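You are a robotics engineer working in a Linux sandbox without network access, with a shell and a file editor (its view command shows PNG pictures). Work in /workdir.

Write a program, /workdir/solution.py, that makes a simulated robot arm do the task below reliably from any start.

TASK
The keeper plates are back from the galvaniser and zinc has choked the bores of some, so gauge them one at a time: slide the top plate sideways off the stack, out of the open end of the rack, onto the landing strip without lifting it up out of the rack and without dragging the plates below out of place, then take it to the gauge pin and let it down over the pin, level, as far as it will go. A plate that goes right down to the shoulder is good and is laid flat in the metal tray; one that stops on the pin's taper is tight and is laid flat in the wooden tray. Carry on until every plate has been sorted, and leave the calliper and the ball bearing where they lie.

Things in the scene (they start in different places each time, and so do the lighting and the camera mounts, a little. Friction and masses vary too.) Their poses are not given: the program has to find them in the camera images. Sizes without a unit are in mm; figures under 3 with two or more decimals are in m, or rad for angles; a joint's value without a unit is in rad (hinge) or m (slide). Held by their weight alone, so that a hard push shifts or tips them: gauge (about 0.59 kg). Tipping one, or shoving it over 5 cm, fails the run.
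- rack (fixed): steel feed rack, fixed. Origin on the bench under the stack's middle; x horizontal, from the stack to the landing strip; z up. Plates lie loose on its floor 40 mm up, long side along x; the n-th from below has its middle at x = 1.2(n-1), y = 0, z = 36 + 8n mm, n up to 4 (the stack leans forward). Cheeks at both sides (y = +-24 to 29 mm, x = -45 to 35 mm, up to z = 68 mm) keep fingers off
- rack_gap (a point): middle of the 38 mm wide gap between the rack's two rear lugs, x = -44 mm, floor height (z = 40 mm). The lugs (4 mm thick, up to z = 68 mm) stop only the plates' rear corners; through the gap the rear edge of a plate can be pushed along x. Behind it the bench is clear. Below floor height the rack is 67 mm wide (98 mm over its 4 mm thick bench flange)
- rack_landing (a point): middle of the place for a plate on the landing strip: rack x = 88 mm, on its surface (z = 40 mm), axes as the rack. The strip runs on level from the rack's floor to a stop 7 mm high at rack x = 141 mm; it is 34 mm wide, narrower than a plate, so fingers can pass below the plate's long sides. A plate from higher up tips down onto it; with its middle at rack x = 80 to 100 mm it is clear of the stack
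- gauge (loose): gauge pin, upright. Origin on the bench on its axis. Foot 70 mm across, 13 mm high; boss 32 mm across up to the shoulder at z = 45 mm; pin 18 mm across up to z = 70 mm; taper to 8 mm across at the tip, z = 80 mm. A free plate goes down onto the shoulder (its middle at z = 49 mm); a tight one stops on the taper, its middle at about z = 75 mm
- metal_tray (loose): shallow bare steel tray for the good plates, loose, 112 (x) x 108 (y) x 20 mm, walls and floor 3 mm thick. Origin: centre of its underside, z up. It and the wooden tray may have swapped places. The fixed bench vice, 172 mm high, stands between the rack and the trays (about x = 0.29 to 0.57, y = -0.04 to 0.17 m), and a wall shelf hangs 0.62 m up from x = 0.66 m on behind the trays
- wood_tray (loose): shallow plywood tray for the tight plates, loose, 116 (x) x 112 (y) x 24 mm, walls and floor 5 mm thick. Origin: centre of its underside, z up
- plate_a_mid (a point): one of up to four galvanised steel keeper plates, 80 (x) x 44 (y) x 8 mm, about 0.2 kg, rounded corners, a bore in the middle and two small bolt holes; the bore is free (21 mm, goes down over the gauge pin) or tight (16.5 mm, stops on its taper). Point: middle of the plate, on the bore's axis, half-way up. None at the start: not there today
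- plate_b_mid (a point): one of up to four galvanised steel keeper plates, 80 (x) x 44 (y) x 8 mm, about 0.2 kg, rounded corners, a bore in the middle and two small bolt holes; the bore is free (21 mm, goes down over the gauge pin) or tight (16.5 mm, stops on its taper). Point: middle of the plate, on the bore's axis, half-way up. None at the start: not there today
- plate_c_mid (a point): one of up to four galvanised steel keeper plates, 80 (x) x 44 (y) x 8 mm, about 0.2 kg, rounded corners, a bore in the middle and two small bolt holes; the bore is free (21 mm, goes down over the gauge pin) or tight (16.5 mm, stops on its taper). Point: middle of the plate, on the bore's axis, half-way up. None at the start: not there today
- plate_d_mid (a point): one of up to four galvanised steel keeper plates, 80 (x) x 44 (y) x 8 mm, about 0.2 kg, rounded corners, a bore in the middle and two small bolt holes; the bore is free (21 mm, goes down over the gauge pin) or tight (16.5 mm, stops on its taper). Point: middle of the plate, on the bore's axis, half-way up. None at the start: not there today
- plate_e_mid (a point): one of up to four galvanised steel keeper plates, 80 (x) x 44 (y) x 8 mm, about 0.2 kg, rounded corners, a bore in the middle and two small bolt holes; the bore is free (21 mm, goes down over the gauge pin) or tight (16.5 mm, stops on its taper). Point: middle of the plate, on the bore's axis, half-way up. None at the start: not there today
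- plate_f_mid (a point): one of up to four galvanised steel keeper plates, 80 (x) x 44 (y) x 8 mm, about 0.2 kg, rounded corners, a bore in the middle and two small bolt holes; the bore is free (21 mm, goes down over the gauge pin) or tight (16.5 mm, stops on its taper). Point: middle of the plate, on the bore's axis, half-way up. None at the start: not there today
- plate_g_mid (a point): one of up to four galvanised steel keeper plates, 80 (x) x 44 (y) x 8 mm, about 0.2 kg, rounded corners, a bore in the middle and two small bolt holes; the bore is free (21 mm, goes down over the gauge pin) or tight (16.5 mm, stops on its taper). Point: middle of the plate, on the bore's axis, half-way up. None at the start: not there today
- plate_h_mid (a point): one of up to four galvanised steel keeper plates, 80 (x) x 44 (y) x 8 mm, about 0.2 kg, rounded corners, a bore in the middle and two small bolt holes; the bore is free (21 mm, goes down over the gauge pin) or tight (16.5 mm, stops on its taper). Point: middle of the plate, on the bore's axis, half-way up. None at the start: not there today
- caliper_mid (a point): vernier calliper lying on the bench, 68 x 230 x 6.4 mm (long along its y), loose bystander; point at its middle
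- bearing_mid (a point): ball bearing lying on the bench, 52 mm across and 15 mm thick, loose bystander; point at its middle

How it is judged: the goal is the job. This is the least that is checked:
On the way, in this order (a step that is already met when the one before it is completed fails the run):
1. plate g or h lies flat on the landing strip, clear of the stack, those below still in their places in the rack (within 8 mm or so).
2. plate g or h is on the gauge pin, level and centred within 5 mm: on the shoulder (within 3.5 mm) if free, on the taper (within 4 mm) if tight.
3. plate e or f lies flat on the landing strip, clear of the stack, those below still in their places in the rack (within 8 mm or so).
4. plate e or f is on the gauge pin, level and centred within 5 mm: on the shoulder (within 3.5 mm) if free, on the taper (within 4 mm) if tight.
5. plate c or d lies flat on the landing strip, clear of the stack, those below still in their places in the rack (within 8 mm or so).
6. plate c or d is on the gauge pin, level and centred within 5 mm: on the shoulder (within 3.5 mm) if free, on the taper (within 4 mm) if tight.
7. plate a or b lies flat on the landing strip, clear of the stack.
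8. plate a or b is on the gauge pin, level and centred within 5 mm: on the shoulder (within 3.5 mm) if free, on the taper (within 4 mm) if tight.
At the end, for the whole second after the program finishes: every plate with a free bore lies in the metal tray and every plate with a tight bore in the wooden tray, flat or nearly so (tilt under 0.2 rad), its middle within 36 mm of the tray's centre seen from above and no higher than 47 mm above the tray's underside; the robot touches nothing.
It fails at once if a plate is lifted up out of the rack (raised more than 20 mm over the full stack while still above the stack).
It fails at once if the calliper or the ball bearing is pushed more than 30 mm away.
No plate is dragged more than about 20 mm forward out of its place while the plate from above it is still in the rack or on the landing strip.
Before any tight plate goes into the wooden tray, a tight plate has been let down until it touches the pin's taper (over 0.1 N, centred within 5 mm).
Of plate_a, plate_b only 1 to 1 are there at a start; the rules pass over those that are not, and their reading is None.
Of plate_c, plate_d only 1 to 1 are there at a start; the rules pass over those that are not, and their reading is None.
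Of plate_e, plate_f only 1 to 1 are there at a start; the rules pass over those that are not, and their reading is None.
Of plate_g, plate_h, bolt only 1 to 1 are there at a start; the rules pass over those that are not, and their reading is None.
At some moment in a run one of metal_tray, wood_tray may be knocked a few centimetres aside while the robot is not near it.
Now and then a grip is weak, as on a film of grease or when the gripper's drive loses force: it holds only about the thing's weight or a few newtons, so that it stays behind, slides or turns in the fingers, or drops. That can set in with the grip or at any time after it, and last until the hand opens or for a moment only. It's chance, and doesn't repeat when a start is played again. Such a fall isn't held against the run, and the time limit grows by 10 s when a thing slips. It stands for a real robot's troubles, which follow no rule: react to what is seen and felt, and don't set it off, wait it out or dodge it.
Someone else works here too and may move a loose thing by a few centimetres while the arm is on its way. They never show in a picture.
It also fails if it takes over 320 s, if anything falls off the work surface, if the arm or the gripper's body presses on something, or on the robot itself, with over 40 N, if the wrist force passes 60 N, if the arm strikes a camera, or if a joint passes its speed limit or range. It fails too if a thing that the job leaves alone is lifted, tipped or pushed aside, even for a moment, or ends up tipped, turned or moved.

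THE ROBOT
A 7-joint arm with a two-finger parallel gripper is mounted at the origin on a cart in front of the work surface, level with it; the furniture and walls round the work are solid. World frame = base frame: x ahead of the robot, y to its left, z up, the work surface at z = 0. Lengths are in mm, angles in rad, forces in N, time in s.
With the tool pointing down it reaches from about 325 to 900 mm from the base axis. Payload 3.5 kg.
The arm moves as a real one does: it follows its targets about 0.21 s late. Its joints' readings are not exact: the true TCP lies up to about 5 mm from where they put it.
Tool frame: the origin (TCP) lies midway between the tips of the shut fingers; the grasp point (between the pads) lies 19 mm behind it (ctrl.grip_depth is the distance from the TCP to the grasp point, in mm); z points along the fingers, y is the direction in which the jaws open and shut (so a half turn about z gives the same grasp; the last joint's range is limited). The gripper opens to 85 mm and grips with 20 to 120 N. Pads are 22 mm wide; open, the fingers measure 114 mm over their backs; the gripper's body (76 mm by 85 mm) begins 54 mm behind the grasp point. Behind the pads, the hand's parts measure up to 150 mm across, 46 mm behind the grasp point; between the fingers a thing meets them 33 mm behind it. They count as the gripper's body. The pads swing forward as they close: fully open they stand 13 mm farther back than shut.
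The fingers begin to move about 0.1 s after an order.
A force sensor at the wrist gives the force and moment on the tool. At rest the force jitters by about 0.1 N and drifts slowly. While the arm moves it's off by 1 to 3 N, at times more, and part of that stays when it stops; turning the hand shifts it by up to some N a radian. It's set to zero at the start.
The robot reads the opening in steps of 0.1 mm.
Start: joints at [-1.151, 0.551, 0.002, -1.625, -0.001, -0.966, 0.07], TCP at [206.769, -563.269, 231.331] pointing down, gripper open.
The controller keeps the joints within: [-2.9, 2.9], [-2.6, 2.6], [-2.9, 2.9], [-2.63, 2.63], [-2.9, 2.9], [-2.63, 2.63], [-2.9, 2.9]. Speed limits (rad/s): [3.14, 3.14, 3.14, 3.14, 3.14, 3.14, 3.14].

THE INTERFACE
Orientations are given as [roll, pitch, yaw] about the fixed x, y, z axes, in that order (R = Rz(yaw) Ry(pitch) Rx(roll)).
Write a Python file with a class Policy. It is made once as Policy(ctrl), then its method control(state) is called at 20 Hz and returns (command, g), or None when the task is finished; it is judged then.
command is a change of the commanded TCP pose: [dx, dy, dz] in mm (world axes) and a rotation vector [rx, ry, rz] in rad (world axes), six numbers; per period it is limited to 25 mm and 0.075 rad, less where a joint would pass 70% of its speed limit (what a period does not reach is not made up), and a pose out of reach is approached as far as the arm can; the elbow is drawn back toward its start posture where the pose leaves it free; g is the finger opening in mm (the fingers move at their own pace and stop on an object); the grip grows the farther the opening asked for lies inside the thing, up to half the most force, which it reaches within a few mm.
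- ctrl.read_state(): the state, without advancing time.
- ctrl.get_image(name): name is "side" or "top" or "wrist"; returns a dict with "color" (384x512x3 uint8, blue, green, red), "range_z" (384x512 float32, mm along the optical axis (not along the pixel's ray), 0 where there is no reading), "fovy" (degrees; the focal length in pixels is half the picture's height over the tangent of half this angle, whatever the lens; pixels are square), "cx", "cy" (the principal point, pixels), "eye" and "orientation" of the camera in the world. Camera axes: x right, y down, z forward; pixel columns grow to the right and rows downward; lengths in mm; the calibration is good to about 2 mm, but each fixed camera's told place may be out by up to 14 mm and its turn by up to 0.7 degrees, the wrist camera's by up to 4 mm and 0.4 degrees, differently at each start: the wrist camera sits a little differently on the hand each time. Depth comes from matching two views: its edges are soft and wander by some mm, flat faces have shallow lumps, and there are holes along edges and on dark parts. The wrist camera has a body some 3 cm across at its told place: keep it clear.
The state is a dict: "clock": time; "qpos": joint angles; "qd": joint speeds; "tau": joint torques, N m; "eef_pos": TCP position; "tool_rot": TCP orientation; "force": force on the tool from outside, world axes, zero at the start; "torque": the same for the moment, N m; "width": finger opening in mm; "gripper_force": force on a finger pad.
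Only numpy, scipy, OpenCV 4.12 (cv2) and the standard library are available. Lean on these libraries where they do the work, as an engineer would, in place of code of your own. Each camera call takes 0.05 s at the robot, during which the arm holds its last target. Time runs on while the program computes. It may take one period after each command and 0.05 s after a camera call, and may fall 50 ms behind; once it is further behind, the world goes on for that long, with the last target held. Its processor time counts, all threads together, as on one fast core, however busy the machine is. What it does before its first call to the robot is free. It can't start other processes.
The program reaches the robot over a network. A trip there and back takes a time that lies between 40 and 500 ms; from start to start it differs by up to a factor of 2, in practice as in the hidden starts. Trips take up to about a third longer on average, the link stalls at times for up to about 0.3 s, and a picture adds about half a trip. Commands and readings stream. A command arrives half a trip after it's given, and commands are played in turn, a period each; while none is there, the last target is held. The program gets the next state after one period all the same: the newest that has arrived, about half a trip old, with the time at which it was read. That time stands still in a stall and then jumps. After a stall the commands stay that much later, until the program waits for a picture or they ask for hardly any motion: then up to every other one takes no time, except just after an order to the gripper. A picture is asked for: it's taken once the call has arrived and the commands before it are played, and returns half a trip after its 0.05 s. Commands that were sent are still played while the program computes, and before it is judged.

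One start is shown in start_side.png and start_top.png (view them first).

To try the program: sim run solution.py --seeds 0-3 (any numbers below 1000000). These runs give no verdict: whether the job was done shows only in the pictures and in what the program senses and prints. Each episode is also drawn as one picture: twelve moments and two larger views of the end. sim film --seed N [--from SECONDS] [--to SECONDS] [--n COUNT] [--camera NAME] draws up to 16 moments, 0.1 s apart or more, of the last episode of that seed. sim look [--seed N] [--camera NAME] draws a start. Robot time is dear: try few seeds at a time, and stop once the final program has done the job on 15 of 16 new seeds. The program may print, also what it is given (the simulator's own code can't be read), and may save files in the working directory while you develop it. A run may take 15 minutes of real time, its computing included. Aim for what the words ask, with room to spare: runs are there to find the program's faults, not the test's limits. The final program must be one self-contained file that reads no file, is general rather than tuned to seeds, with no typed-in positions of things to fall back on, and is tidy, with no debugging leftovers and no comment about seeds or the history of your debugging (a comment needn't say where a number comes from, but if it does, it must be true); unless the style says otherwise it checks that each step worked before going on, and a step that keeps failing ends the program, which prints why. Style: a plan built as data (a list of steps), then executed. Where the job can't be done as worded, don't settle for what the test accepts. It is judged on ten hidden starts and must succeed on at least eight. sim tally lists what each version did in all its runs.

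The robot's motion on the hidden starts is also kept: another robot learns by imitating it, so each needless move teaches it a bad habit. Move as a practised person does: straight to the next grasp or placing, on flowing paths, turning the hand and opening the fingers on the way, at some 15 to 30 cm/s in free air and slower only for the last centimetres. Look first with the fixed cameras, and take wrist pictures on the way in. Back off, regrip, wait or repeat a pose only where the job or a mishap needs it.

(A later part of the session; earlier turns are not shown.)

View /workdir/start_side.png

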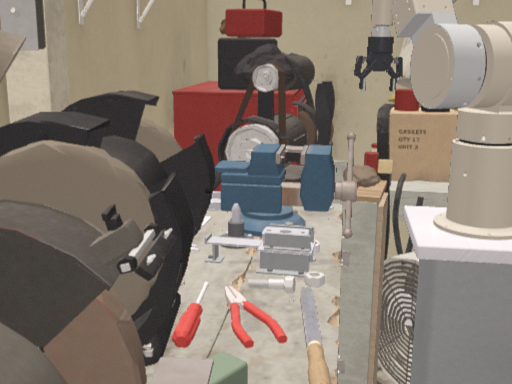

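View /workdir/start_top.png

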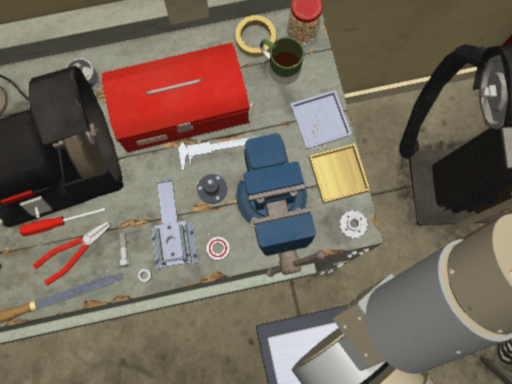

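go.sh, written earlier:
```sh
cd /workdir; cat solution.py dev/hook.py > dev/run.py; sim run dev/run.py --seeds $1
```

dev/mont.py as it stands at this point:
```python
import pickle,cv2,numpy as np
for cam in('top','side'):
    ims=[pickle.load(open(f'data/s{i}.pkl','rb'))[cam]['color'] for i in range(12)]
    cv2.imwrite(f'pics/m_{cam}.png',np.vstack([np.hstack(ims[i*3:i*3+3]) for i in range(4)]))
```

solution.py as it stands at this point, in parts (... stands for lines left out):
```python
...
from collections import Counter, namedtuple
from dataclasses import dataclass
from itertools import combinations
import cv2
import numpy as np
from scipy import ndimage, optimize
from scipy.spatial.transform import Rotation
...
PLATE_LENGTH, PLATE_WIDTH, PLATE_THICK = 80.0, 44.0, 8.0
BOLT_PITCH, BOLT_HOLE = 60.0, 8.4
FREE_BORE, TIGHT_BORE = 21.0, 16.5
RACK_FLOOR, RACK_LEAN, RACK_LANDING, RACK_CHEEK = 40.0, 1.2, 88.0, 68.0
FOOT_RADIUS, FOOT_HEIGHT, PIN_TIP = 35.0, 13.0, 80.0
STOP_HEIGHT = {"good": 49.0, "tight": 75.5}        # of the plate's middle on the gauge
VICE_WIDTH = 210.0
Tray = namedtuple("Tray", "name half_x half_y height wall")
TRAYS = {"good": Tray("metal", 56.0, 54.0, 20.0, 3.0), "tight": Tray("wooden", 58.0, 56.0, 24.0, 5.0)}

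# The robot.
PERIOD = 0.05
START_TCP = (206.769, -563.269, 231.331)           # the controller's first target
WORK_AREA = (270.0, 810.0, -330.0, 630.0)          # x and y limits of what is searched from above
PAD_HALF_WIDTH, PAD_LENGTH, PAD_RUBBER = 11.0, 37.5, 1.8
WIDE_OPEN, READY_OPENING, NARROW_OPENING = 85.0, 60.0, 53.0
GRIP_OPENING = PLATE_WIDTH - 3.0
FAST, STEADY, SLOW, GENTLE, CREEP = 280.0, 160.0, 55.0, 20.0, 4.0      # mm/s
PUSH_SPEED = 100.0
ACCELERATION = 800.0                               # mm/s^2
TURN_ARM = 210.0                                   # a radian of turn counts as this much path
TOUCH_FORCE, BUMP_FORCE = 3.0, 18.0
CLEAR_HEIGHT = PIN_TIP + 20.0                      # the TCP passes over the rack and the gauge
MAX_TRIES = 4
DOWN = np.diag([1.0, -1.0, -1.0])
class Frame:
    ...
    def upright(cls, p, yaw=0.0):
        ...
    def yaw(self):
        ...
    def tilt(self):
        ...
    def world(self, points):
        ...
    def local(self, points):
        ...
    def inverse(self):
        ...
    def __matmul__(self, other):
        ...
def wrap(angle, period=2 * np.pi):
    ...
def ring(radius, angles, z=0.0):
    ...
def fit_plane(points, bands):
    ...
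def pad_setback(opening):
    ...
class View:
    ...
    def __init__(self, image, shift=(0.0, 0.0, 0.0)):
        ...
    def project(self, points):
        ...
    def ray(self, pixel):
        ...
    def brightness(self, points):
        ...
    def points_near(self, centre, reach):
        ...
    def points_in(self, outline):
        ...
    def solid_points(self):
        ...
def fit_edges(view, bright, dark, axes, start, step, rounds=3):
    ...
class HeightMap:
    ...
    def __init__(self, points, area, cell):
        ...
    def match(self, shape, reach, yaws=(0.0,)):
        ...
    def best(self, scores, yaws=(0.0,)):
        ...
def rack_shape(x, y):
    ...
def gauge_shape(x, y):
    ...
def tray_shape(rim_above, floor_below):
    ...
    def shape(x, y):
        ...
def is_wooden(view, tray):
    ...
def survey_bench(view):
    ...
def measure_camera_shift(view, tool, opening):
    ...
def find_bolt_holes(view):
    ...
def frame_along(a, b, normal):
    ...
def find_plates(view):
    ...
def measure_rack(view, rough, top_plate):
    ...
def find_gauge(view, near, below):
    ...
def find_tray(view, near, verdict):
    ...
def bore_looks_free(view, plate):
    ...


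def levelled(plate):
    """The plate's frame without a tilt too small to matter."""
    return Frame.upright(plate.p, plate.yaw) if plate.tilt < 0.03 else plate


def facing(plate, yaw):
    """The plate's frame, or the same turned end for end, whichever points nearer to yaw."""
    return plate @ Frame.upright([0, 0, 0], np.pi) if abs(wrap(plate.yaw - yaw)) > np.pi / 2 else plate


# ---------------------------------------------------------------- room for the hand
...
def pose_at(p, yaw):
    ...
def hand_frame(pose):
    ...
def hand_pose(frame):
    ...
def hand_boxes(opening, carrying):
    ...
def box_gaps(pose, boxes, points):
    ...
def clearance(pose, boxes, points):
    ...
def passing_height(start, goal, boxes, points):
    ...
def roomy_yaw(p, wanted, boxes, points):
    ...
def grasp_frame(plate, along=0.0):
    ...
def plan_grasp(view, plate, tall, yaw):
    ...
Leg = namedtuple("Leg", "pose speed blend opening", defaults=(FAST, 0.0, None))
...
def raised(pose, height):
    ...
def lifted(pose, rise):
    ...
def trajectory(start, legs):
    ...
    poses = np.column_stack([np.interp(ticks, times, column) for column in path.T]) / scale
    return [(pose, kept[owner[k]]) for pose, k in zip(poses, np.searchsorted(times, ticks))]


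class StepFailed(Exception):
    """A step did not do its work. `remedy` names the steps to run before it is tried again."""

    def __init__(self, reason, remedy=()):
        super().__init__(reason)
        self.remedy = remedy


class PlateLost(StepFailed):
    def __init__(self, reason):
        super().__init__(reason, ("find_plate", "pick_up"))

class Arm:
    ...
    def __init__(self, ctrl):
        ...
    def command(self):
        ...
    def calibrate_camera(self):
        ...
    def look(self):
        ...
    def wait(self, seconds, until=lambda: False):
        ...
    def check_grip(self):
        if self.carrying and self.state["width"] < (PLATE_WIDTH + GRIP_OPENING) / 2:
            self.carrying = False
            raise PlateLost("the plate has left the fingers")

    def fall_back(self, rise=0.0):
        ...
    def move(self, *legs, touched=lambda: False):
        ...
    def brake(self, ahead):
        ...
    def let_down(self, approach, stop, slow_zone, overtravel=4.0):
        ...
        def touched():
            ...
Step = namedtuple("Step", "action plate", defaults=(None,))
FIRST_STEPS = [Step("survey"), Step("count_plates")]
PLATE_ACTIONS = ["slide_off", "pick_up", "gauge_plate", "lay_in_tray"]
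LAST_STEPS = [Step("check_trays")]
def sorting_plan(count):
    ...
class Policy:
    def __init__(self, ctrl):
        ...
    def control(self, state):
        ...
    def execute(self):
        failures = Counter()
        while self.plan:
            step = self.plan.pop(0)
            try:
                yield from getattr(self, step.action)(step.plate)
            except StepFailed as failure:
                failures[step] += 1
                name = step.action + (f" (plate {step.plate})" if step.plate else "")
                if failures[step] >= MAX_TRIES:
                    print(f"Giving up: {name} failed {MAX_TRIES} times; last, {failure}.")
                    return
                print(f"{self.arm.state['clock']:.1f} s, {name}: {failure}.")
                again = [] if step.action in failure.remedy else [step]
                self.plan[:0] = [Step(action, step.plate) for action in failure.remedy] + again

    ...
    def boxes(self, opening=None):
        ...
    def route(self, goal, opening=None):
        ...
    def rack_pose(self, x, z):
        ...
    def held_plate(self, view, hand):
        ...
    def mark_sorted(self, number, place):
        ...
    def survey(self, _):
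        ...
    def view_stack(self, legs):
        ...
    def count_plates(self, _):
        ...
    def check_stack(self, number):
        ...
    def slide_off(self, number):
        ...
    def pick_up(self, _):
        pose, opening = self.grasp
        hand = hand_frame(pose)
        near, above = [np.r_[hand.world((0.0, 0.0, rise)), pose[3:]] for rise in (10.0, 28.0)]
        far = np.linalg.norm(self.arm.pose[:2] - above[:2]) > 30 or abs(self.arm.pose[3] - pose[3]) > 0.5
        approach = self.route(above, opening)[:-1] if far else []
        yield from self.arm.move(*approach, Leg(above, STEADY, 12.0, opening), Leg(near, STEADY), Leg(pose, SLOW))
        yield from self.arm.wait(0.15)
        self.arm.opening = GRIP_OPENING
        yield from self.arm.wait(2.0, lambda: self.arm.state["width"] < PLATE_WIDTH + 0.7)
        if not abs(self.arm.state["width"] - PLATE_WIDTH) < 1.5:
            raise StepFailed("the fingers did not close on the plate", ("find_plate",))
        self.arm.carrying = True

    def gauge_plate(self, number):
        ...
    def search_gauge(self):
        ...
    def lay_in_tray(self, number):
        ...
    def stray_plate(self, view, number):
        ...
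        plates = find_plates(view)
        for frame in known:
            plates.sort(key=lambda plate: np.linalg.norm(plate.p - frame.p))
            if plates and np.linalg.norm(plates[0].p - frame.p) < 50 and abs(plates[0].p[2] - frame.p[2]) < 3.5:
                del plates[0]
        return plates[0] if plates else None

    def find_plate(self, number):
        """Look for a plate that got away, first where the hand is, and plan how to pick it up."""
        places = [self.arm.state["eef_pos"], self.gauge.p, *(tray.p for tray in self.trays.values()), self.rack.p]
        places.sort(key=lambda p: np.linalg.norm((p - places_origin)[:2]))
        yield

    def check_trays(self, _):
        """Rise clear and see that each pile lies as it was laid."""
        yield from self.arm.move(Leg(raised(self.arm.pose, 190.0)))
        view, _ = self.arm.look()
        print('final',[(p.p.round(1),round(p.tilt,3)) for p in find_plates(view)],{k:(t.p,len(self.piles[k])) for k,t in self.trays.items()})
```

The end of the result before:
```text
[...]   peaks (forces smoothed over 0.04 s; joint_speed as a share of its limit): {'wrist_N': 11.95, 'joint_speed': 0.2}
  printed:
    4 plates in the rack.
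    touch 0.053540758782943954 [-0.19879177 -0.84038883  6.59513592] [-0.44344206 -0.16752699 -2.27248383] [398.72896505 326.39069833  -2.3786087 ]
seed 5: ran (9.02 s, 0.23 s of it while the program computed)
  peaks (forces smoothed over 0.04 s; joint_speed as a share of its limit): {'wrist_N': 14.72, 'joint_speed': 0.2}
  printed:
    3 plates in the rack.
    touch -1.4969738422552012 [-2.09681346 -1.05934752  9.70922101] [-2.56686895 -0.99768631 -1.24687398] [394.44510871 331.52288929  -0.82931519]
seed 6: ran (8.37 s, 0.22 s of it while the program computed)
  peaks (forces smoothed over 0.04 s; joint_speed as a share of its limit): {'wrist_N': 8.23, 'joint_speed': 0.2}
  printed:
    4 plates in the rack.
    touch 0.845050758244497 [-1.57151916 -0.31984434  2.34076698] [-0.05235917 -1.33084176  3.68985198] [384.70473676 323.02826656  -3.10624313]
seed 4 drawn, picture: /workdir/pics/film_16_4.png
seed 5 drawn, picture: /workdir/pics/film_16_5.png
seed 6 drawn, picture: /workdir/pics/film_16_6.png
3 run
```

```bash
cd /workdir; bash dev/go.sh 4-5
```

```text
seed 4: ran (10.98 s, 0.28 s of it while the program computed)
  peaks (forces smoothed over 0.04 s; joint_speed as a share of its limit): {'wrist_N': 7.5, 'joint_speed': 0.2}
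  printed:
    4 plates in the rack.
      gauge [499.46 205.27  -1.7 ]
      7.9 pick at rack [82.94 -1.97 37.91] [0.01 0.   0.  ]
    9.5 s, gauge_plate (plate 4): the plate has left the fingers.
    Traceback (most recent call last):
      File "/workdir/dev/run.py", line 965, in control
        try: r=super().control(st)
               ~~~~~~~~~~~~~~~^^^^
      File "/workdir/dev/run.py", line 712, in control
        next(self.run)
        ~~~~^^^^^^^^^^
      File "/workdir/dev/run.py", line 722, in execute
        yield from getattr(self, step.action)(step.plate)
      File "/workdir/dev/run.py", line 942, in find_plate
        places.sort(key=lambda p: np.linalg.norm((p - places_origin)[:2]))
        ~~~~~~~~~~~^^^^^^^^^^^^^^^^^^^^^^^^^^^^^^^^^^^^^^^^^^^^^^^^^^^^^^^
      File "/workdir/dev/run.py", line 942, in <lambda>
        places.sort(key=lambda p: np.linalg.norm((p - places_origin)[:2]))
                                                      ^^^^^^^^^^^^^
    NameError: name 'places_origin' is not defined
    
    saved r1
seed 5: ran (10.86 s, 0.28 s of it while the program computed)
  peaks (forces smoothed over 0.04 s; joint_speed as a share of its limit): {'wrist_N': 8.99, 'joint_speed': 0.2}
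  printed:
    3 plates in the rack.
      gauge [443.3  207.68  -0.58]
      7.8 pick at rack [83.95 -0.97 37.42] [0. 0. 0.]
    9.4 s, gauge_plate (plate 3): the plate has left the fingers.
    Traceback (most recent call last):
      File "/workdir/dev/run.py", line 965, in control
        try: r=super().control(st)
               ~~~~~~~~~~~~~~~^^^^
      File "/workdir/dev/run.py", line 712, in control
        next(self.run)
        ~~~~^^^^^^^^^^
      File "/workdir/dev/run.py", line 722, in execute
        yield from getattr(self, step.action)(step.plate)
      File "/workdir/dev/run.py", line 942, in find_plate
        places.sort(key=lambda p: np.linalg.norm((p - places_origin)[:2]))
        ~~~~~~~~~~~^^^^^^^^^^^^^^^^^^^^^^^^^^^^^^^^^^^^^^^^^^^^^^^^^^^^^^^
      File "/workdir/dev/run.py", line 942, in <lambda>
        places.sort(key=lambda p: np.linalg.norm((p - places_origin)[:2]))
                                                      ^^^^^^^^^^^^^
    NameError: name 'places_origin' is not defined
    
    saved r0
seed 4 drawn, picture: /workdir/pics/film_18_4.png
seed 5 drawn, picture: /workdir/pics/film_18_5.png
2 run
```

```bash
cd /workdir; cat > dev/lg.py <<'E'
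import sys,pickle,numpy as np
np.set_printoptions(precision=1,suppress=True,linewidth=200)
d=pickle.load(open(f'data/r{sys.argv[1]}.pkl','rb'));a,b=map(float,sys.argv[2:4]);k=int(sys.argv[4]) if len(sys.argv)>4 else 1
for st,p,g,t in d['log'][::k]:
    if a<=st['clock']<=b: print('%.2f'%st['clock'],p[:3],st['eef_pos'],st['force'],g,'%.1f %.1f'%(st['width'],st['gripper_force']))
E
python3 dev/lg.py 1 6 10; sim film --seed 4 --from 6 --to 10.5 --n 12
```

```text
6.03 [349.6 332.5  65.6] [330.4 333.6  69.2] [ 0.7 -0.4 -0.8] 0.0 0.0 0.0
6.08 [352.3 332.1  65.6] [333.  333.9  67.6] [ 0.8 -0.  -0.6] 0.0 0.0 0.0
6.13 [355.1 331.8  65.6] [336.5 334.3  67. ] [ 0.6  0.3 -0.8] 0.0 0.0 0.0
6.17 [359.3 331.3  65.6] [339.2 334.5  66.8] [ 0.9  0.3 -0.8] 0.0 0.0 0.0
6.22 [364.1 330.7  65.6] [342.3 334.4  66.7] [1.4 0.5 0.3] 0.0 0.0 0.0
6.28 [368.9 330.1  65.6] [345.5 333.8  66.6] [-0.1 -0.3  0.1] 0.0 0.0 0.0
6.33 [373.8 329.5  65.6] [347.7 333.4  66.5] [ 0.2 -0.4 -0.1] 0.0 0.0 0.0
6.38 [378.6 328.9  65.6] [350.8 332.9  66.3] [ 0.9 -0.5 -0. ] 0.0 0.0 0.0
6.42 [383.5 328.3  65.6] [353.2 332.5  66.2] [ 0.1  0.5 -0.6] 0.0 0.0 0.4
6.48 [388.3 327.8  65.6] [357.4 331.9  66.1] [-0.4  0.   0.2] 0.0 0.0 0.2
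6.53 [393.2 327.2  65.6] [361.  331.5  66. ] [0.5 0.3 0.6] 0.0 0.0 0.2
6.58 [398.  326.6  65.6] [365.5 330.9  65.9] [0.1 0.6 0. ] 0.0 0.0 0.2
6.62 [402.9 326.   65.6] [369.4 330.3  65.8] [0.2 0.2 0.4] 0.0 0.0 0.2
6.67 [407.7 325.4  65.6] [374.8 329.5  65.7] [ 0.6 -0.1  0.3] 0.0 0.0 0.2
6.73 [412.6 324.8  65.6] [380.4 328.8  65.6] [0.1 1.3 0.5] 0.0 0.0 0.2
6.78 [417.4 324.2  65.6] [384.3 328.3  65.5] [-0.   0.3 -0.4] 0.0 0.0 0.2
6.83 [422.3 323.6  65.6] [389.1 327.6  65.5] [0.3 0.6 0.7] 0.0 0.0 0.2
6.88 [427.1 323.   65.6] [394.7 327.   65.5] [0.8 0.6 0.3] 0.0 0.0 0.2
6.92 [431.7 322.5  65.6] [398.7 326.5  65.5] [0.9 0.7 1.1] 0.0 0.0 0.2
6.98 [434.1 322.2  65.6] [404.4 325.8  65.5] [2.  0.  0.1] 0.0 0.0 0.0
7.03 [435.5 322.   65.6] [409.3 325.2  65.5] [ 0.8  0.1 -0. ] 0.0 0.0 0.0
7.08 [435.5 322.   65.6] [413.4 324.6  65.5] [ 0.3 -0.4  0.2] 0.0 0.0 0.0
7.12 [435.5 322.   65.6] [418.2 323.9  65.5] [ 1.2 -0.4 -0.9] 0.0 0.0 0.0
7.17 [435.5 322.   65.6] [423.  323.3  65.5] [ 1.  -0.2  0.1] 0.0 0.0 0.0
7.22 [435.5 322.   66.7] [427.2 322.8  65.4] [ 1.  -0.4 -0.1] 0.0 0.0 0.0
7.28 [435.5 322.   69.2] [430.7 322.5  65.3] [1.9 0.1 0.1] 0.0 0.0 0.0
7.33 [435.6 322.   73.6] [432.2 322.4  65.3] [1.9 0.3 0.3] 0.0 0.0 0.0
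7.38 [436.8 321.8  77.6] [433.3 322.2  65.3] [ 1.   0.1 -0.2] 0.0 0.0 0.0
7.42 [439.3 321.5  80.2] [433.9 322.1  65.4] [ 0.8  0.3 -0.2] 0.0 0.0 0.0
7.47 [443.3 321.1  81.5] [434.3 321.8  65.7] [ 0.7  0.4 -0.2] 0.0 0.0 0.0
7.53 [449.3 320.3  81.6] [434.5 321.2  66.5] [ 0.9  0.2 -0.6] 60.0 0.0 0.0
7.58 [456.6 319.4  81.6] [434.4 320.9  67.9] [ 0.4 -0.1 -0.7] 60.0 0.0 0.0
7.62 [464.  318.5  81.6] [434.8 321.1  70.7] [ 0.6  0.2 -0.5] 60.0 0.0 0.0
7.67 [470.2 317.8  81.6] [436.3 321.6  74.3] [1.  0.4 0.3] 60.0 0.0 0.0
7.73 [474.6 317.2  81.6] [439.  322.4  78. ] [0.3 0.  0.4] 60.0 1.4 0.0
7.78 [476.9 317.   81.6] [442.  322.5  79.8] [ 0.5 -0.3  0.3] 60.0 7.1 0.0
7.83 [478.1 316.8  81.6] [447.9 321.6  81.4] [ 0.8  0.4 -0.3] 60.0 15.8 0.0
7.88 [478.3 316.7  80.5] [453.2 320.4  82. ] [2.  0.3 0.5] 60.0 22.0 0.0
8.11 [478.7 316.3  77.9] [474.4 316.4  80.8] [ 0.8 -0.2 -0.4] 60.0 56.8 0.0
8.16 [479.4 315.7  73.2] [475.7 316.3  80.9] [ 1.4 -0.4 -0.3] 60.0 59.9 0.0
8.21 [480.2 315.1  66.6] [476.5 316.4  81. ] [ 1.3  0.1 -0.2] 60.0 59.9 0.0
8.26 [480.7 314.6  58.8] [477.  316.6  81.3] [1.2 0.6 0.2] 60.0 60.0 0.0
8.32 [480.8 314.5  52.2] [477.4 316.9  81.1] [1.1 0.8 0.3] 60.0 60.0 0.0
8.37 [480.8 314.5  47.4] [477.7 317.2  80.1] [0.4 0.4 0.4] 60.0 60.0 0.0
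8.41 [480.8 314.5  44.4] [478.2 317.6  78.2] [-0.2  0.4  0.5] 60.0 60.0 0.0
8.46 [480.8 314.5  41.7] [479.1 317.5  74.4] [-0.3  0.7  0.8] 60.0 60.0 0.0
8.51 [480.8 314.5  39. ] [480.2 316.9  69.1] [-0.3  0.3 -0. ] 60.0 60.0 0.0
8.56 [480.8 314.5  36.7] [480.7 316.2  62.8] [ 0.2 -0.1 -0.3] 60.0 60.0 0.0
8.61 [480.8 314.5  35.6] [480.3 315.2  56.4] [ 0.6 -0.7 -0.8] 60.0 60.0 0.0
8.66 [480.8 314.5  35.6] [480.  314.4  50.8] [ 1.2 -0.4 -0.3] 60.0 60.0 0.0
8.71 [480.8 314.5  35.6] [480.2 313.8  46.7] [ 0.8  0.2 -0.3] 60.0 60.0 0.0
8.76 [480.8 314.5  35.6] [480.5 313.7  43.5] [ 0.9  0.1 -0.7] 60.0 60.0 0.0
8.81 [480.8 314.5  35.6] [480.7 313.9  40.9] [ 1.  -0.1 -0. ] 41.0 60.0 0.0
8.85 [480.8 314.5  35.6] [480.7 314.   39.1] [ 0.5  0.1 -0.4] 41.0 60.0 0.0
8.91 [480.8 314.5  35.6] [480.5 314.1  37.4] [1.1 0.3 0.2] 41.0 60.0 0.0
8.96 [480.8 314.5  35.6] [480.4 314.1  36.7] [ 1.2 -0.1  0.2] 41.0 60.0 0.0
9.01 [480.8 314.5  35.6] [480.4 314.1  36.3] [ 0.7 -0.3 -0.2] 41.0 58.6 0.0
9.07 [480.8 314.5  35.6] [480.5 314.2  36.1] [ 0.8 -0.1  0.1] 41.0 50.5 0.0
9.11 [480.8 314.5  36.9] [480.6 314.3  36.1] [ 0.6 -0.4  1.7] 41.0 44.3 0.7
9.16 [480.8 314.5  39. ] [481.5 314.9  36.7] [ 2.   0.8 -0.3] 41.0 42.1 56.9
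9.22 [480.8 314.5  41.9] [481.5 315.   36.6] [0.9 0.7 5.3] 41.0 42.1 57.9
9.27 [480.8 314.5  44.7] [481.5 315.   36.5] [0.  0.4 7.6] 41.0 42.1 58.1
9.30 [480.8 314.5  47.3] [481.5 315.   36.5] [0.1 0.4 6.6] 41.0 42.1 58.1
9.36 [480.8 314.5  49. ] [481.5 315.   36.6] [1.1 0.4 3.5] 41.0 42.1 57.7
9.41 [480.8 314.5  49.6] [481.  314.7  36.6] [ 1.3  0.9 -1.3] 41.0 42.1 57.3
9.46 [480.8 314.5  49.6] [479.8 314.   37.2] [ 0.5 -0.5 -1.7] 41.0 42.1 57.4
picture: /workdir/pics/part_0_4.png
```

View /workdir/pics/part_0_4.png

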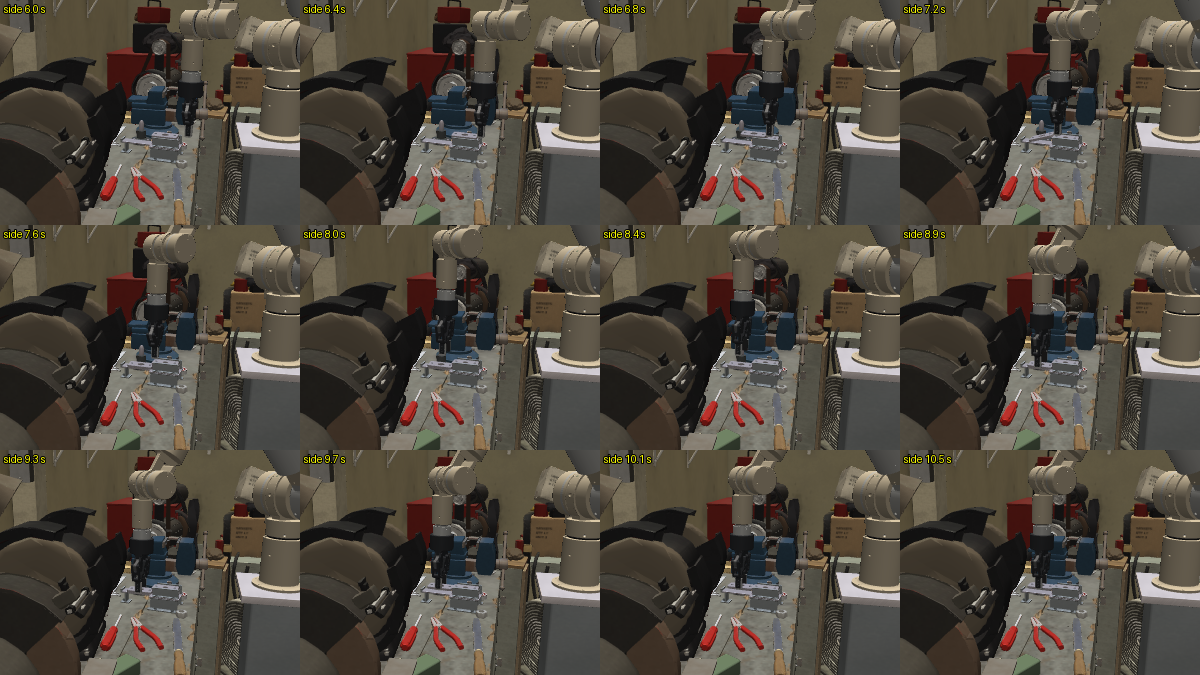

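```bash
cd /workdir; python3 - <<'E'
s=open('solution.py').read()
def R(a,b):
    global s
    assert s.count(a)==1,a
    s=s.replace(a,b)
R("GRIP_OPENING = PLATE_WIDTH - 3.0","GRIP_OPENING, EMPTY_BELOW = PLATE_WIDTH - 8.0, PLATE_WIDTH - 4.5")
R("< (PLATE_WIDTH + GRIP_OPENING) / 2:","< EMPTY_BELOW:")
R("if not abs(self.arm.state[\"width\"] - PLATE_WIDTH) < 1.5:","if not EMPTY_BELOW < self.arm.state[\"width\"] < PLATE_WIDTH + 1.5:")
R('''    def __init__(self, reason, remedy=()):
        super().__init__(reason)
        self.remedy = remedy
''','''    def __init__(self, reason, remedy=(), plate=None):
        super().__init__(reason)
        self.remedy, self.plate = remedy, plate
''')
R('''                again = [] if step.action in failure.remedy else [step]
                self.plan[:0] = [Step(action, step.plate) for action in failure.remedy] + again
''','''                self.plan[:0] = [Step(action, failure.plate or step.plate) for action in failure.remedy] + [step]
''')
s=s[:s.index("    def find_plate(self")]+'''    def find_plate(self, number):
        """Look for a plate that got away, first from where the hand is, and plan how to pick it up."""
        self.arm.carrying, self.arm.opening = False, READY_OPENING
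        yield from self.arm.wait(0.4)
        here = self.arm.pose[:3]
        places = [here, self.gauge.p, self.rack.world((RACK_LANDING, 0, 0)), *(t.p for t in self.trays.values())]
        for place in [None] + sorted(places, key=lambda p: np.linalg.norm((p - here)[:2])):
            if place is not None:
                yield from self.arm.move(*self.route(pose_at([place[0] - 30.0, place[1], 205.0], 0.0)))
            view, _ = self.arm.look()
            plate = self.stray_plate(view, number)
            if plate is not None:
                break
        else:
            raise StepFailed("the plate is nowhere to be seen")
        verdict = self.verdicts.get(number)
        if verdict and np.linalg.norm((plate.p - self.trays[verdict].p)[:2]) < 60:
            self.trays[verdict] = find_tray(view, self.trays[verdict], verdict) or self.trays[verdict]
            if lies_well(plate, self.trays[verdict], 15.0):
                self.mark_sorted(number, plate)
                return
        pose, opening, room = plan_grasp(view, levelled(plate), self.tall, self.arm.pose[3])
        if room < 0.5:
            raise StepFailed("the plate lies where the hand has no room")
        self.grasp = pose, opening

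    def check_trays(self, _):
        """Draw back to above the trays and see that the top plate of each pile lies well."""
        middle = np.mean([tray.p for tray in self.trays.values()], axis=0)
        goal = pose_at(middle + (-35.0, 0.0, 200.0), np.clip(self.arm.pose[3], -0.3, 0.3))
        yield from self.arm.move(*self.route(goal, WIDE_OPEN))
        view, _ = self.arm.look()
        plates = find_plates(view)
        for verdict, pile in self.piles.items():
            self.trays[verdict] = find_tray(view, self.trays[verdict], verdict) or self.trays[verdict]
            if pile and not any(lies_well(plate, self.trays[verdict], 30.0) for plate in plates):
                pile.pop()
                last = [number for number in self.verdicts if self.verdicts[number] == verdict][len(pile)]
                raise StepFailed(f"plate {last} does not lie well in the {TRAYS[verdict].name} tray",
                                 ("find_plate", "pick_up", "lay_in_tray"), last)
        print("Sorted:", ", ".join(f"{len(pile)} {verdict}" for verdict, pile in self.piles.items()) + ".")
'''
R('''def facing(plate''','''def lies_well(plate, tray, within):
    """Whether a plate lies flat near a tray's middle."""
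    return plate.tilt < 0.12 and np.linalg.norm((plate.p - tray.p)[:2]) < within


def facing(plate''')
open('solution.py','w').write(s)
E
cat >> dev/hook.py <<'E'
_lw=lies_well
def lies_well(p,t,w):
    if np.linalg.norm((p.p-t.p)[:2])<60: print('  in tray',t.local(p.p),round(p.tilt,3))
    return _lw(p,t,w)
E
bash dev/go.sh 4-5
```

```text
seed 4: ran (32.67 s, 0.64 s of it while the program computed)
  peaks (forces smoothed over 0.04 s; joint_speed as a share of its limit): {'wrist_N': 13.96, 'joint_speed': 0.37}
  printed:
    4 plates in the rack.
      gauge [499.21 205.5   -1.68]
      7.8 pick at rack [82.62 -1.66 37.98] [0. 0. 0.]
      hold [ 0.02 -0.06  4.97] 0.004 0.004 F 63.3 41.903999999999996 yaw -0.99
      gauge [498.78 205.24  -1.84]
      let_down -0.21 [-0.72  0.84  4.69]
    Plate 4 stops 48.8 mm up: good.
      hold [-0.01  0.04  4.99] 0.003 0.004 F 63.3 41.903999999999996 yaw -0.09
      tray good (array([476.63, -80.64,  -2.08]), np.float64(-0.02), array([-2.  ,  0.  , -2.08]))
      let_down 0.29 [0.06 1.21 6.9 ]
      gauge [499.48 205.09  -1.6 ]
      23.1 pick at rack [83.16 -1.48 38.03] [0. 0. 0.]
      hold [-0.27 -0.05  4.86] 0.001 0.006 F 61.8 41.903999999999996 yaw -0.99
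      gauge [498.75 205.12  -1.85]
      let_down -1.09 [0.18 0.55 3.01]
    Plate 3 stops 74.4 mm up: tight.
      hold [-0.31  0.02  4.82] 0.001 0.005 F 61.8 41.903999999999996 yaw -0.09
      tray tight None
    30.2 s, lay_in_tray (plate 3): the wooden tray is not seen.
      hold [-0.29  0.02  4.85] 0.002 0.004 F 61.8 41.903999999999996 yaw -0.09
      tray tight None
    30.2 s, lay_in_tray (plate 3): the wooden tray is not seen.
      hold [-0.3   0.02  4.84] 0.002 0.006 F 61.8 41.903999999999996 yaw -0.09
      tray tight None
    30.2 s, lay_in_tray (plate 3): the wooden tray is not seen.
      hold [-0.31  0.02  4.82] 0.002 0.005 F 61.8 41.903999999999996 yaw -0.09
      tray tight None
    Giving up: lay_in_tray (plate 3) failed 4 times; last, the wooden tray is not seen.
    saved r2
seed 5: ran (48.04 s, 0.76 s of it while the program computed)
  peaks (forces smoothed over 0.04 s; joint_speed as a share of its limit): {'wrist_N': 11.63, 'joint_speed': 0.33}
  printed:
    3 plates in the rack.
      gauge [443.3  207.68  -0.58]
      7.8 pick at rack [83.95 -0.97 37.42] [0. 0. 0.]
      hold [-0.1  -0.21  4.67] -0.0 0.006 F 61.3 41.903999999999996 yaw -0.07
      gauge [442.03 206.14  -0.89]
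      let_down -0.64 [-1.3  -0.1   4.92]
    Plate 3 stops 48.4 mm up: good.
      hold [-0.11 -0.15  4.61] -0.001 0.006 F 63.0 41.796 yaw 0.0
      tray good (array([605.69, -74.63,  -1.5 ]), np.float64(-0.07), array([ 0. , 12. , -1.5]))
      let_down -0.65 [-1.13  0.25  3.97]
      gauge [443.62 207.32  -0.44]
      23.3 pick at rack [82.82 -0.5  37.51] [0.01 0.   0.  ]
      hold [-0.17 -0.22  4.65] 0.001 0.007 F 61.7 41.796 yaw -0.42
      gauge [441.64 205.63  -0.59]
      let_down -0.86 [-0.99 -0.34  4.56]
    Plate 2 stops 48.1 mm up: good.
      hold [-0.21 -0.16  4.58] -0.0 0.009 F 61.7 41.796 yaw -0.07
      tray good (array([605.69, -74.63,  -1.26]), np.float64(-0.07), array([0.  , 0.  , 0.24]))
      let_down -0.74 [-0.5  -0.31  2.23]
      gauge [443.52 207.36  -0.49]
      38.8 pick at rack [87.19 -0.53 37.49] [0.01 0.   0.  ]
      hold [-0.18 -0.21  4.63] 0.001 0.006 F 61.6 41.796 yaw -0.41
      gauge [442.09 205.38  -0.69]
      let_down -1.68 [-2.36 -0.18  2.87]
    Plate 1 stops 73.8 mm up: tight.
      hold [-0.19 -0.12  4.63] -0.001 0.006 F 61.6 41.796 yaw 0.09
      tray tight None
    45.6 s, lay_in_tray (plate 1): the wooden tray is not seen.
      hold [-0.18 -0.12  4.65] -0.001 0.007 F 61.6 41.796 yaw 0.09
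      tray tight None
    45.6 s, lay_in_tray (plate 1): the wooden tray is not seen.
      hold [-0.19 -0.12  4.64] -0.001 0.006 F 61.6 41.796 yaw 0.09
      tray tight None
    45.6 s, lay_in_tray (plate 1): the wooden tray is not seen.
      hold [-0.18 -0.12  4.67] -0.001 0.006 F 61.6 41.796 yaw 0.09
      tray tight None
    Giving up: lay_in_tray (plate 1) failed 4 times; last, the wooden tray is not seen.
    saved r3
seed 4 drawn, picture: /workdir/pics/film_20_4.png
seed 5 drawn, picture: /workdir/pics/film_20_5.png
2 run
```

```bash
cd /workdir; cat > dev/sh.py <<'E'
import sys,pickle,numpy as np,cv2
ims=[]
for a in sys.argv[1:]:
    r,l=a.split(':');d=pickle.load(open(f'data/r{r}.pkl','rb'))
    for i in (map(int,l.split(',')) if l else range(len(d['pics']))):
        im=d['pics'][i]['color'].copy();cv2.putText(im,f"{r}:{i} t={d['pics'][i]['t']:.1f}",(5,15),0,.5,(0,255,255));ims.append(im)
ims+=[ims[0]*0]*(-len(ims)%3)
cv2.imwrite('pics/a.png',np.vstack([np.hstack(ims[i:i+3]) for i in range(0,len(ims),3)]))
E
python3 dev/sh.py 2:3,4,5,7,8 3:4,7,8,11
```

View /workdir/pics/a.png

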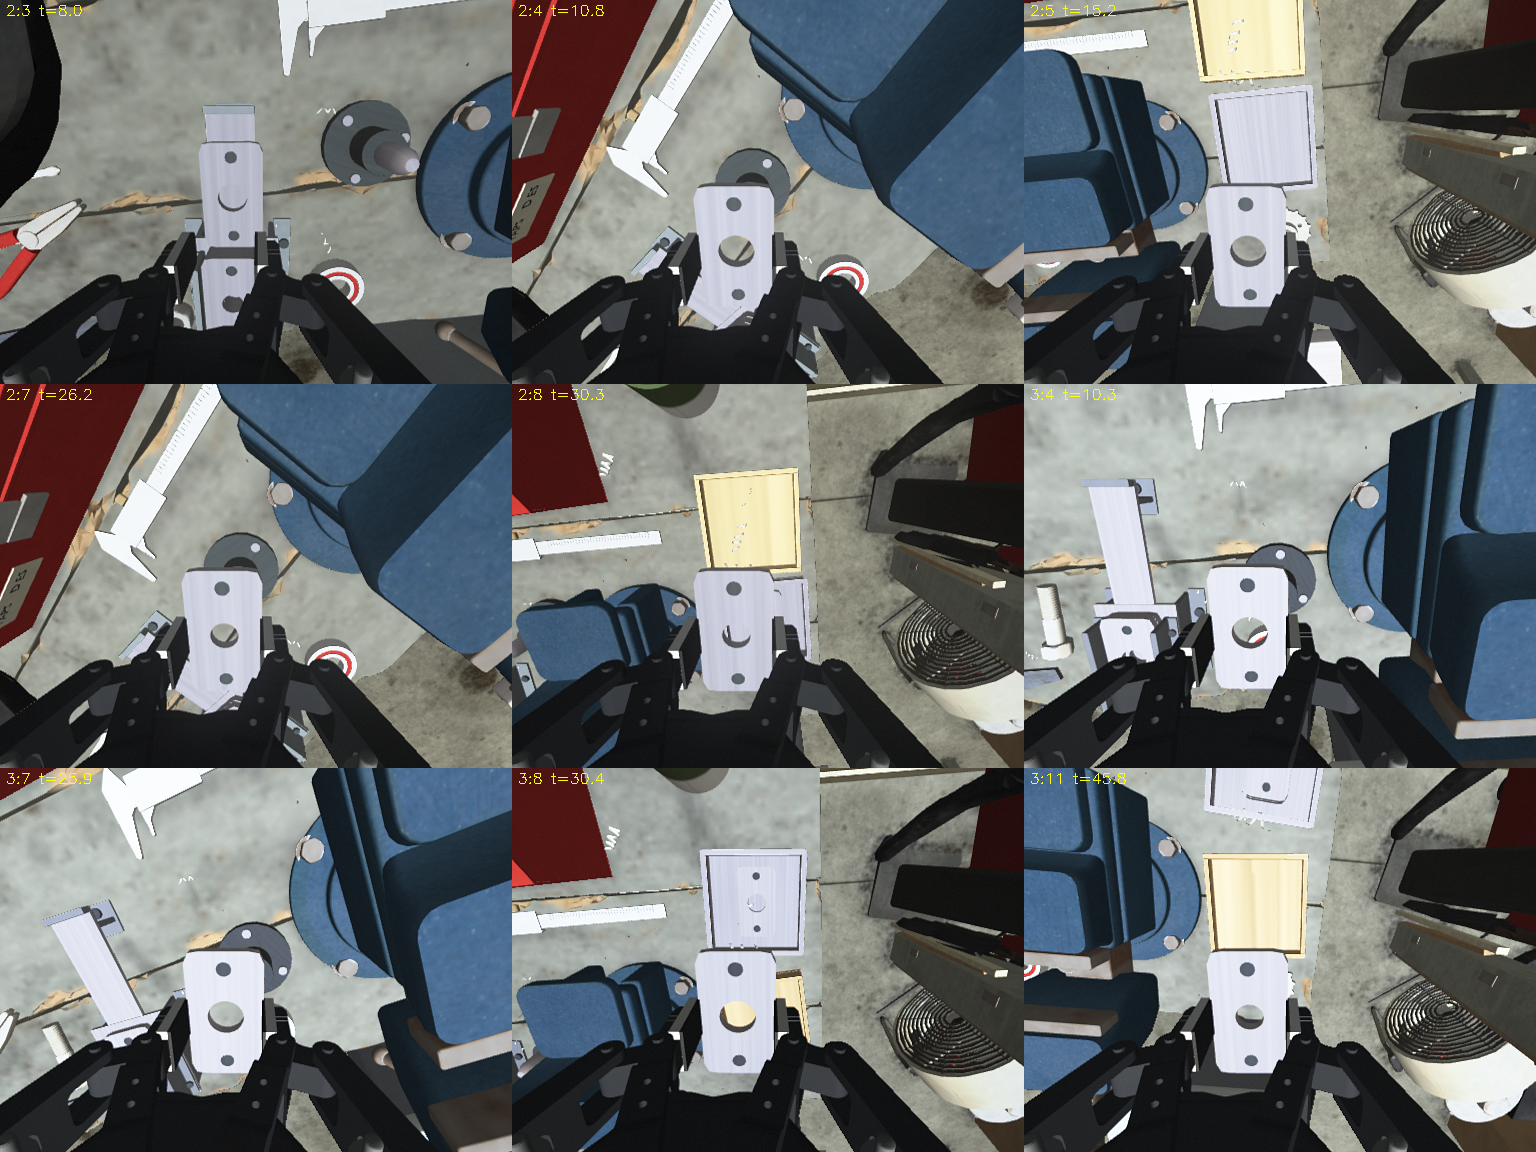

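```bash
cd /workdir; python3 - <<'E'
import pickle
from solution import *
np.set_printoptions(precision=1,suppress=True,linewidth=200)
def edges(P):
    out=[]
    for x in (340,445,480,540):
        q=P[(abs(P[:,0]-x)<12)&(P[:,2]>110)&(P[:,2]<200)&(abs(P[:,1]-75)<110)]
        out.append(np.percentile(q[:,1],[.3,99.7]) if len(q)>5 else None)
    return out
for i in range(12):
    d=pickle.load(open(f'data/s{i}.pkl','rb'));v=View(d['top'])
    f,tall=survey_bench(v);print(i,edges(tall),'raw',edges(v.xyz[v.valid])[1],f['gauge'].p)
for r in (2,3):
    d=pickle.load(open(f'data/r{r}.pkl','rb'));print('used',edges(d['tall']))
    for i in (4,5,7,8):
        v=View(d['pics'][i],d['shift']);P=v.solid_points();M=Frame(*d['mount']);h=v.camera@M.inverse()@Frame(np.zeros(3),DOWN)
        L=h.local(P);own=(abs(L[:,0])<45)&(abs(L[:,1])<80)&(L[:,2]>-5)
        print(r,i,edges(P[~own]),h.p)
    L=h.local(P[own&(P[:,2]>h.p[2]-5)])
    print([(z,np.percentile(L[abs(L[:,2]-z)<3][:,1],[.2,99.8])) for z in range(10,100,8) if (abs(L[:,2]-z)<3).sum()>10])
E
```

```text
0 [array([ 24.9, 132.7]), array([ 16.1, 129. ]), array([ 22.1, 131.2]), array([ 35.5, 121.6])] raw [ 16.2 130.2] [530. 218.   0.]
1 [array([ 37. , 145.6]), array([ 44.9, 151.3]), array([ 40.2, 152.2]), array([ 53.2, 135.4])] raw [ 43.9 154.6] [458. 226.   0.]
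2 [array([ 28.9, 133.1]), array([ 28.8, 132.5]), array([ 25.2, 133.1]), array([ 39.8, 121.6])] raw [ 28.7 135.5] [514. 218.   0.]
3 [array([  8.7, 122.1]), array([  6.2, 127.3]), array([ 13.8, 121.5]), array([ 35.2, 109.7])] raw [  7.2 127.9] [446. 198.   0.]
4 [array([ 24.8, 139.8]), array([ 23.6, 138.3]), array([ 21.3, 138.6]), array([ 46.8, 120.9])] raw [ 22.  139.7] [490. 214.   0.]
5 [array([ 18. , 132.2]), array([ 16.1, 127.8]), array([ 15.7, 132.9]), array([ 40.8, 108.7])] raw [ 17.  130.4] [442. 210.   0.]
6 [array([ 18.6, 131.5]), array([ 14.9, 127.5]), array([ 15.2, 127.4]), array([ 41.4, 115.5])] raw [ 14.2 130.1] [542. 210.   0.]
7 [array([ 21.3, 133.2]), array([ 15.6, 132.6]), array([ 22.9, 132.6]), array([ 47. , 120.2])] raw [ 14.6 135.6] [466. 218.   0.]
8 [array([ 11.1, 122.3]), array([ 16. , 121.4]), array([ 11.3, 126.5]), array([ 28.9, 109.1])] raw [ 11.6 124.5] [530. 198.   0.]
9 [array([ 23.1, 134.4]), array([ 27.8, 137.4]), array([ 19.7, 139.4]), array([ 46.8, 120.2])] raw [ 26.2 138.9] [486. 206.   0.]
10 [array([ 25. , 139.4]), array([ 28.4, 133.7]), array([ 22.4, 139.3]), array([ 46.2, 121.2])] raw [ 27.4 136.8] [526. 226.   0.]
11 [array([ 17.8, 133.3]), array([ 15.9, 132.7]), array([ 18.2, 136.4]), array([ 42.1, 116.3])] raw [ 15.7 135.2] [438. 218.   0.]
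used [array([ 18. , 131.8]), array([ 16.6, 130.4]), array([ 14.7, 132.2]), array([ 39.6, 119.6])]
2 4 [None, array([108.9, 135. ]), array([ 69.7, 135.1]), array([ 89. , 120.1])] [498.1 212.4 100.7]
2 5 [array([37.4, 48.8]), array([17.6, 83.4]), array([17.6, 79.1]), array([33. , 78.1])] [439.9 -76.  184.5]
2 7 [None, array([109.4, 134.9]), array([ 69.7, 134.9]), array([ 89.1, 120. ])] [498.4 212.2 100.8]
2 8 [None, None, array([ 49.3, 128.8]), array([ 32.6, 113. ])] [566.4 -75.8 183.1]
[(10, array([-24. ,  21.7])), (18, array([-33.1,  31.8])), (26, array([-33.2,  32.4])), (34, array([-33.9,  31.7])), (42, array([-32.9,  28.2])), (50, array([-51.2,  47. ])), (58, array([-53.6,  52.9])), (66, array([-56. ,  56.3])), (74, array([-58.7,  57.9])), (82, array([-61.,  60.])), (90, array([-63.7,  54.8])), (98, array([-60.1,  20. ]))]
used [array([  9.4, 123.9]), array([  7.5, 119.1]), array([  7.1, 124.3]), array([ 32.2, 100.1])]
3 4 [None, array([108.8, 138.2]), array([105.7, 138.2]), array([ 98.8, 122.3])] [447.6 220.9 100.9]
3 5 [None, array([20.5, 28.8]), array([ 27.2, 104.2]), array([ 31.4, 107.3])] [564.8 -84.  180.9]
3 7 [None, array([113.3, 136.6]), array([ 95.4, 137.6]), array([112.9, 121.7])] [447.1 219.1 100.2]
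3 8 [None, None, array([ 33.9, 124.7]), array([ 31.6, 113.1])] [564.6 -69.8 180.3]
[(10, array([-23.4,  20.9])), (18, array([-32.8,  32.1])), (26, array([-33.3,  32.2])), (34, array([-32.5,  31.6])), (42, array([-28.9,  26.7])), (50, array([-48.6,  45.8])), (58, array([-52. ,  52.5])), (66, array([-56.1,  55.2])), (74, array([-58. ,  57.8])), (82, array([-60.7,  59.1])), (90, array([-63.4,  54.1])), (98, array([-61.8,  20.1]))]
```

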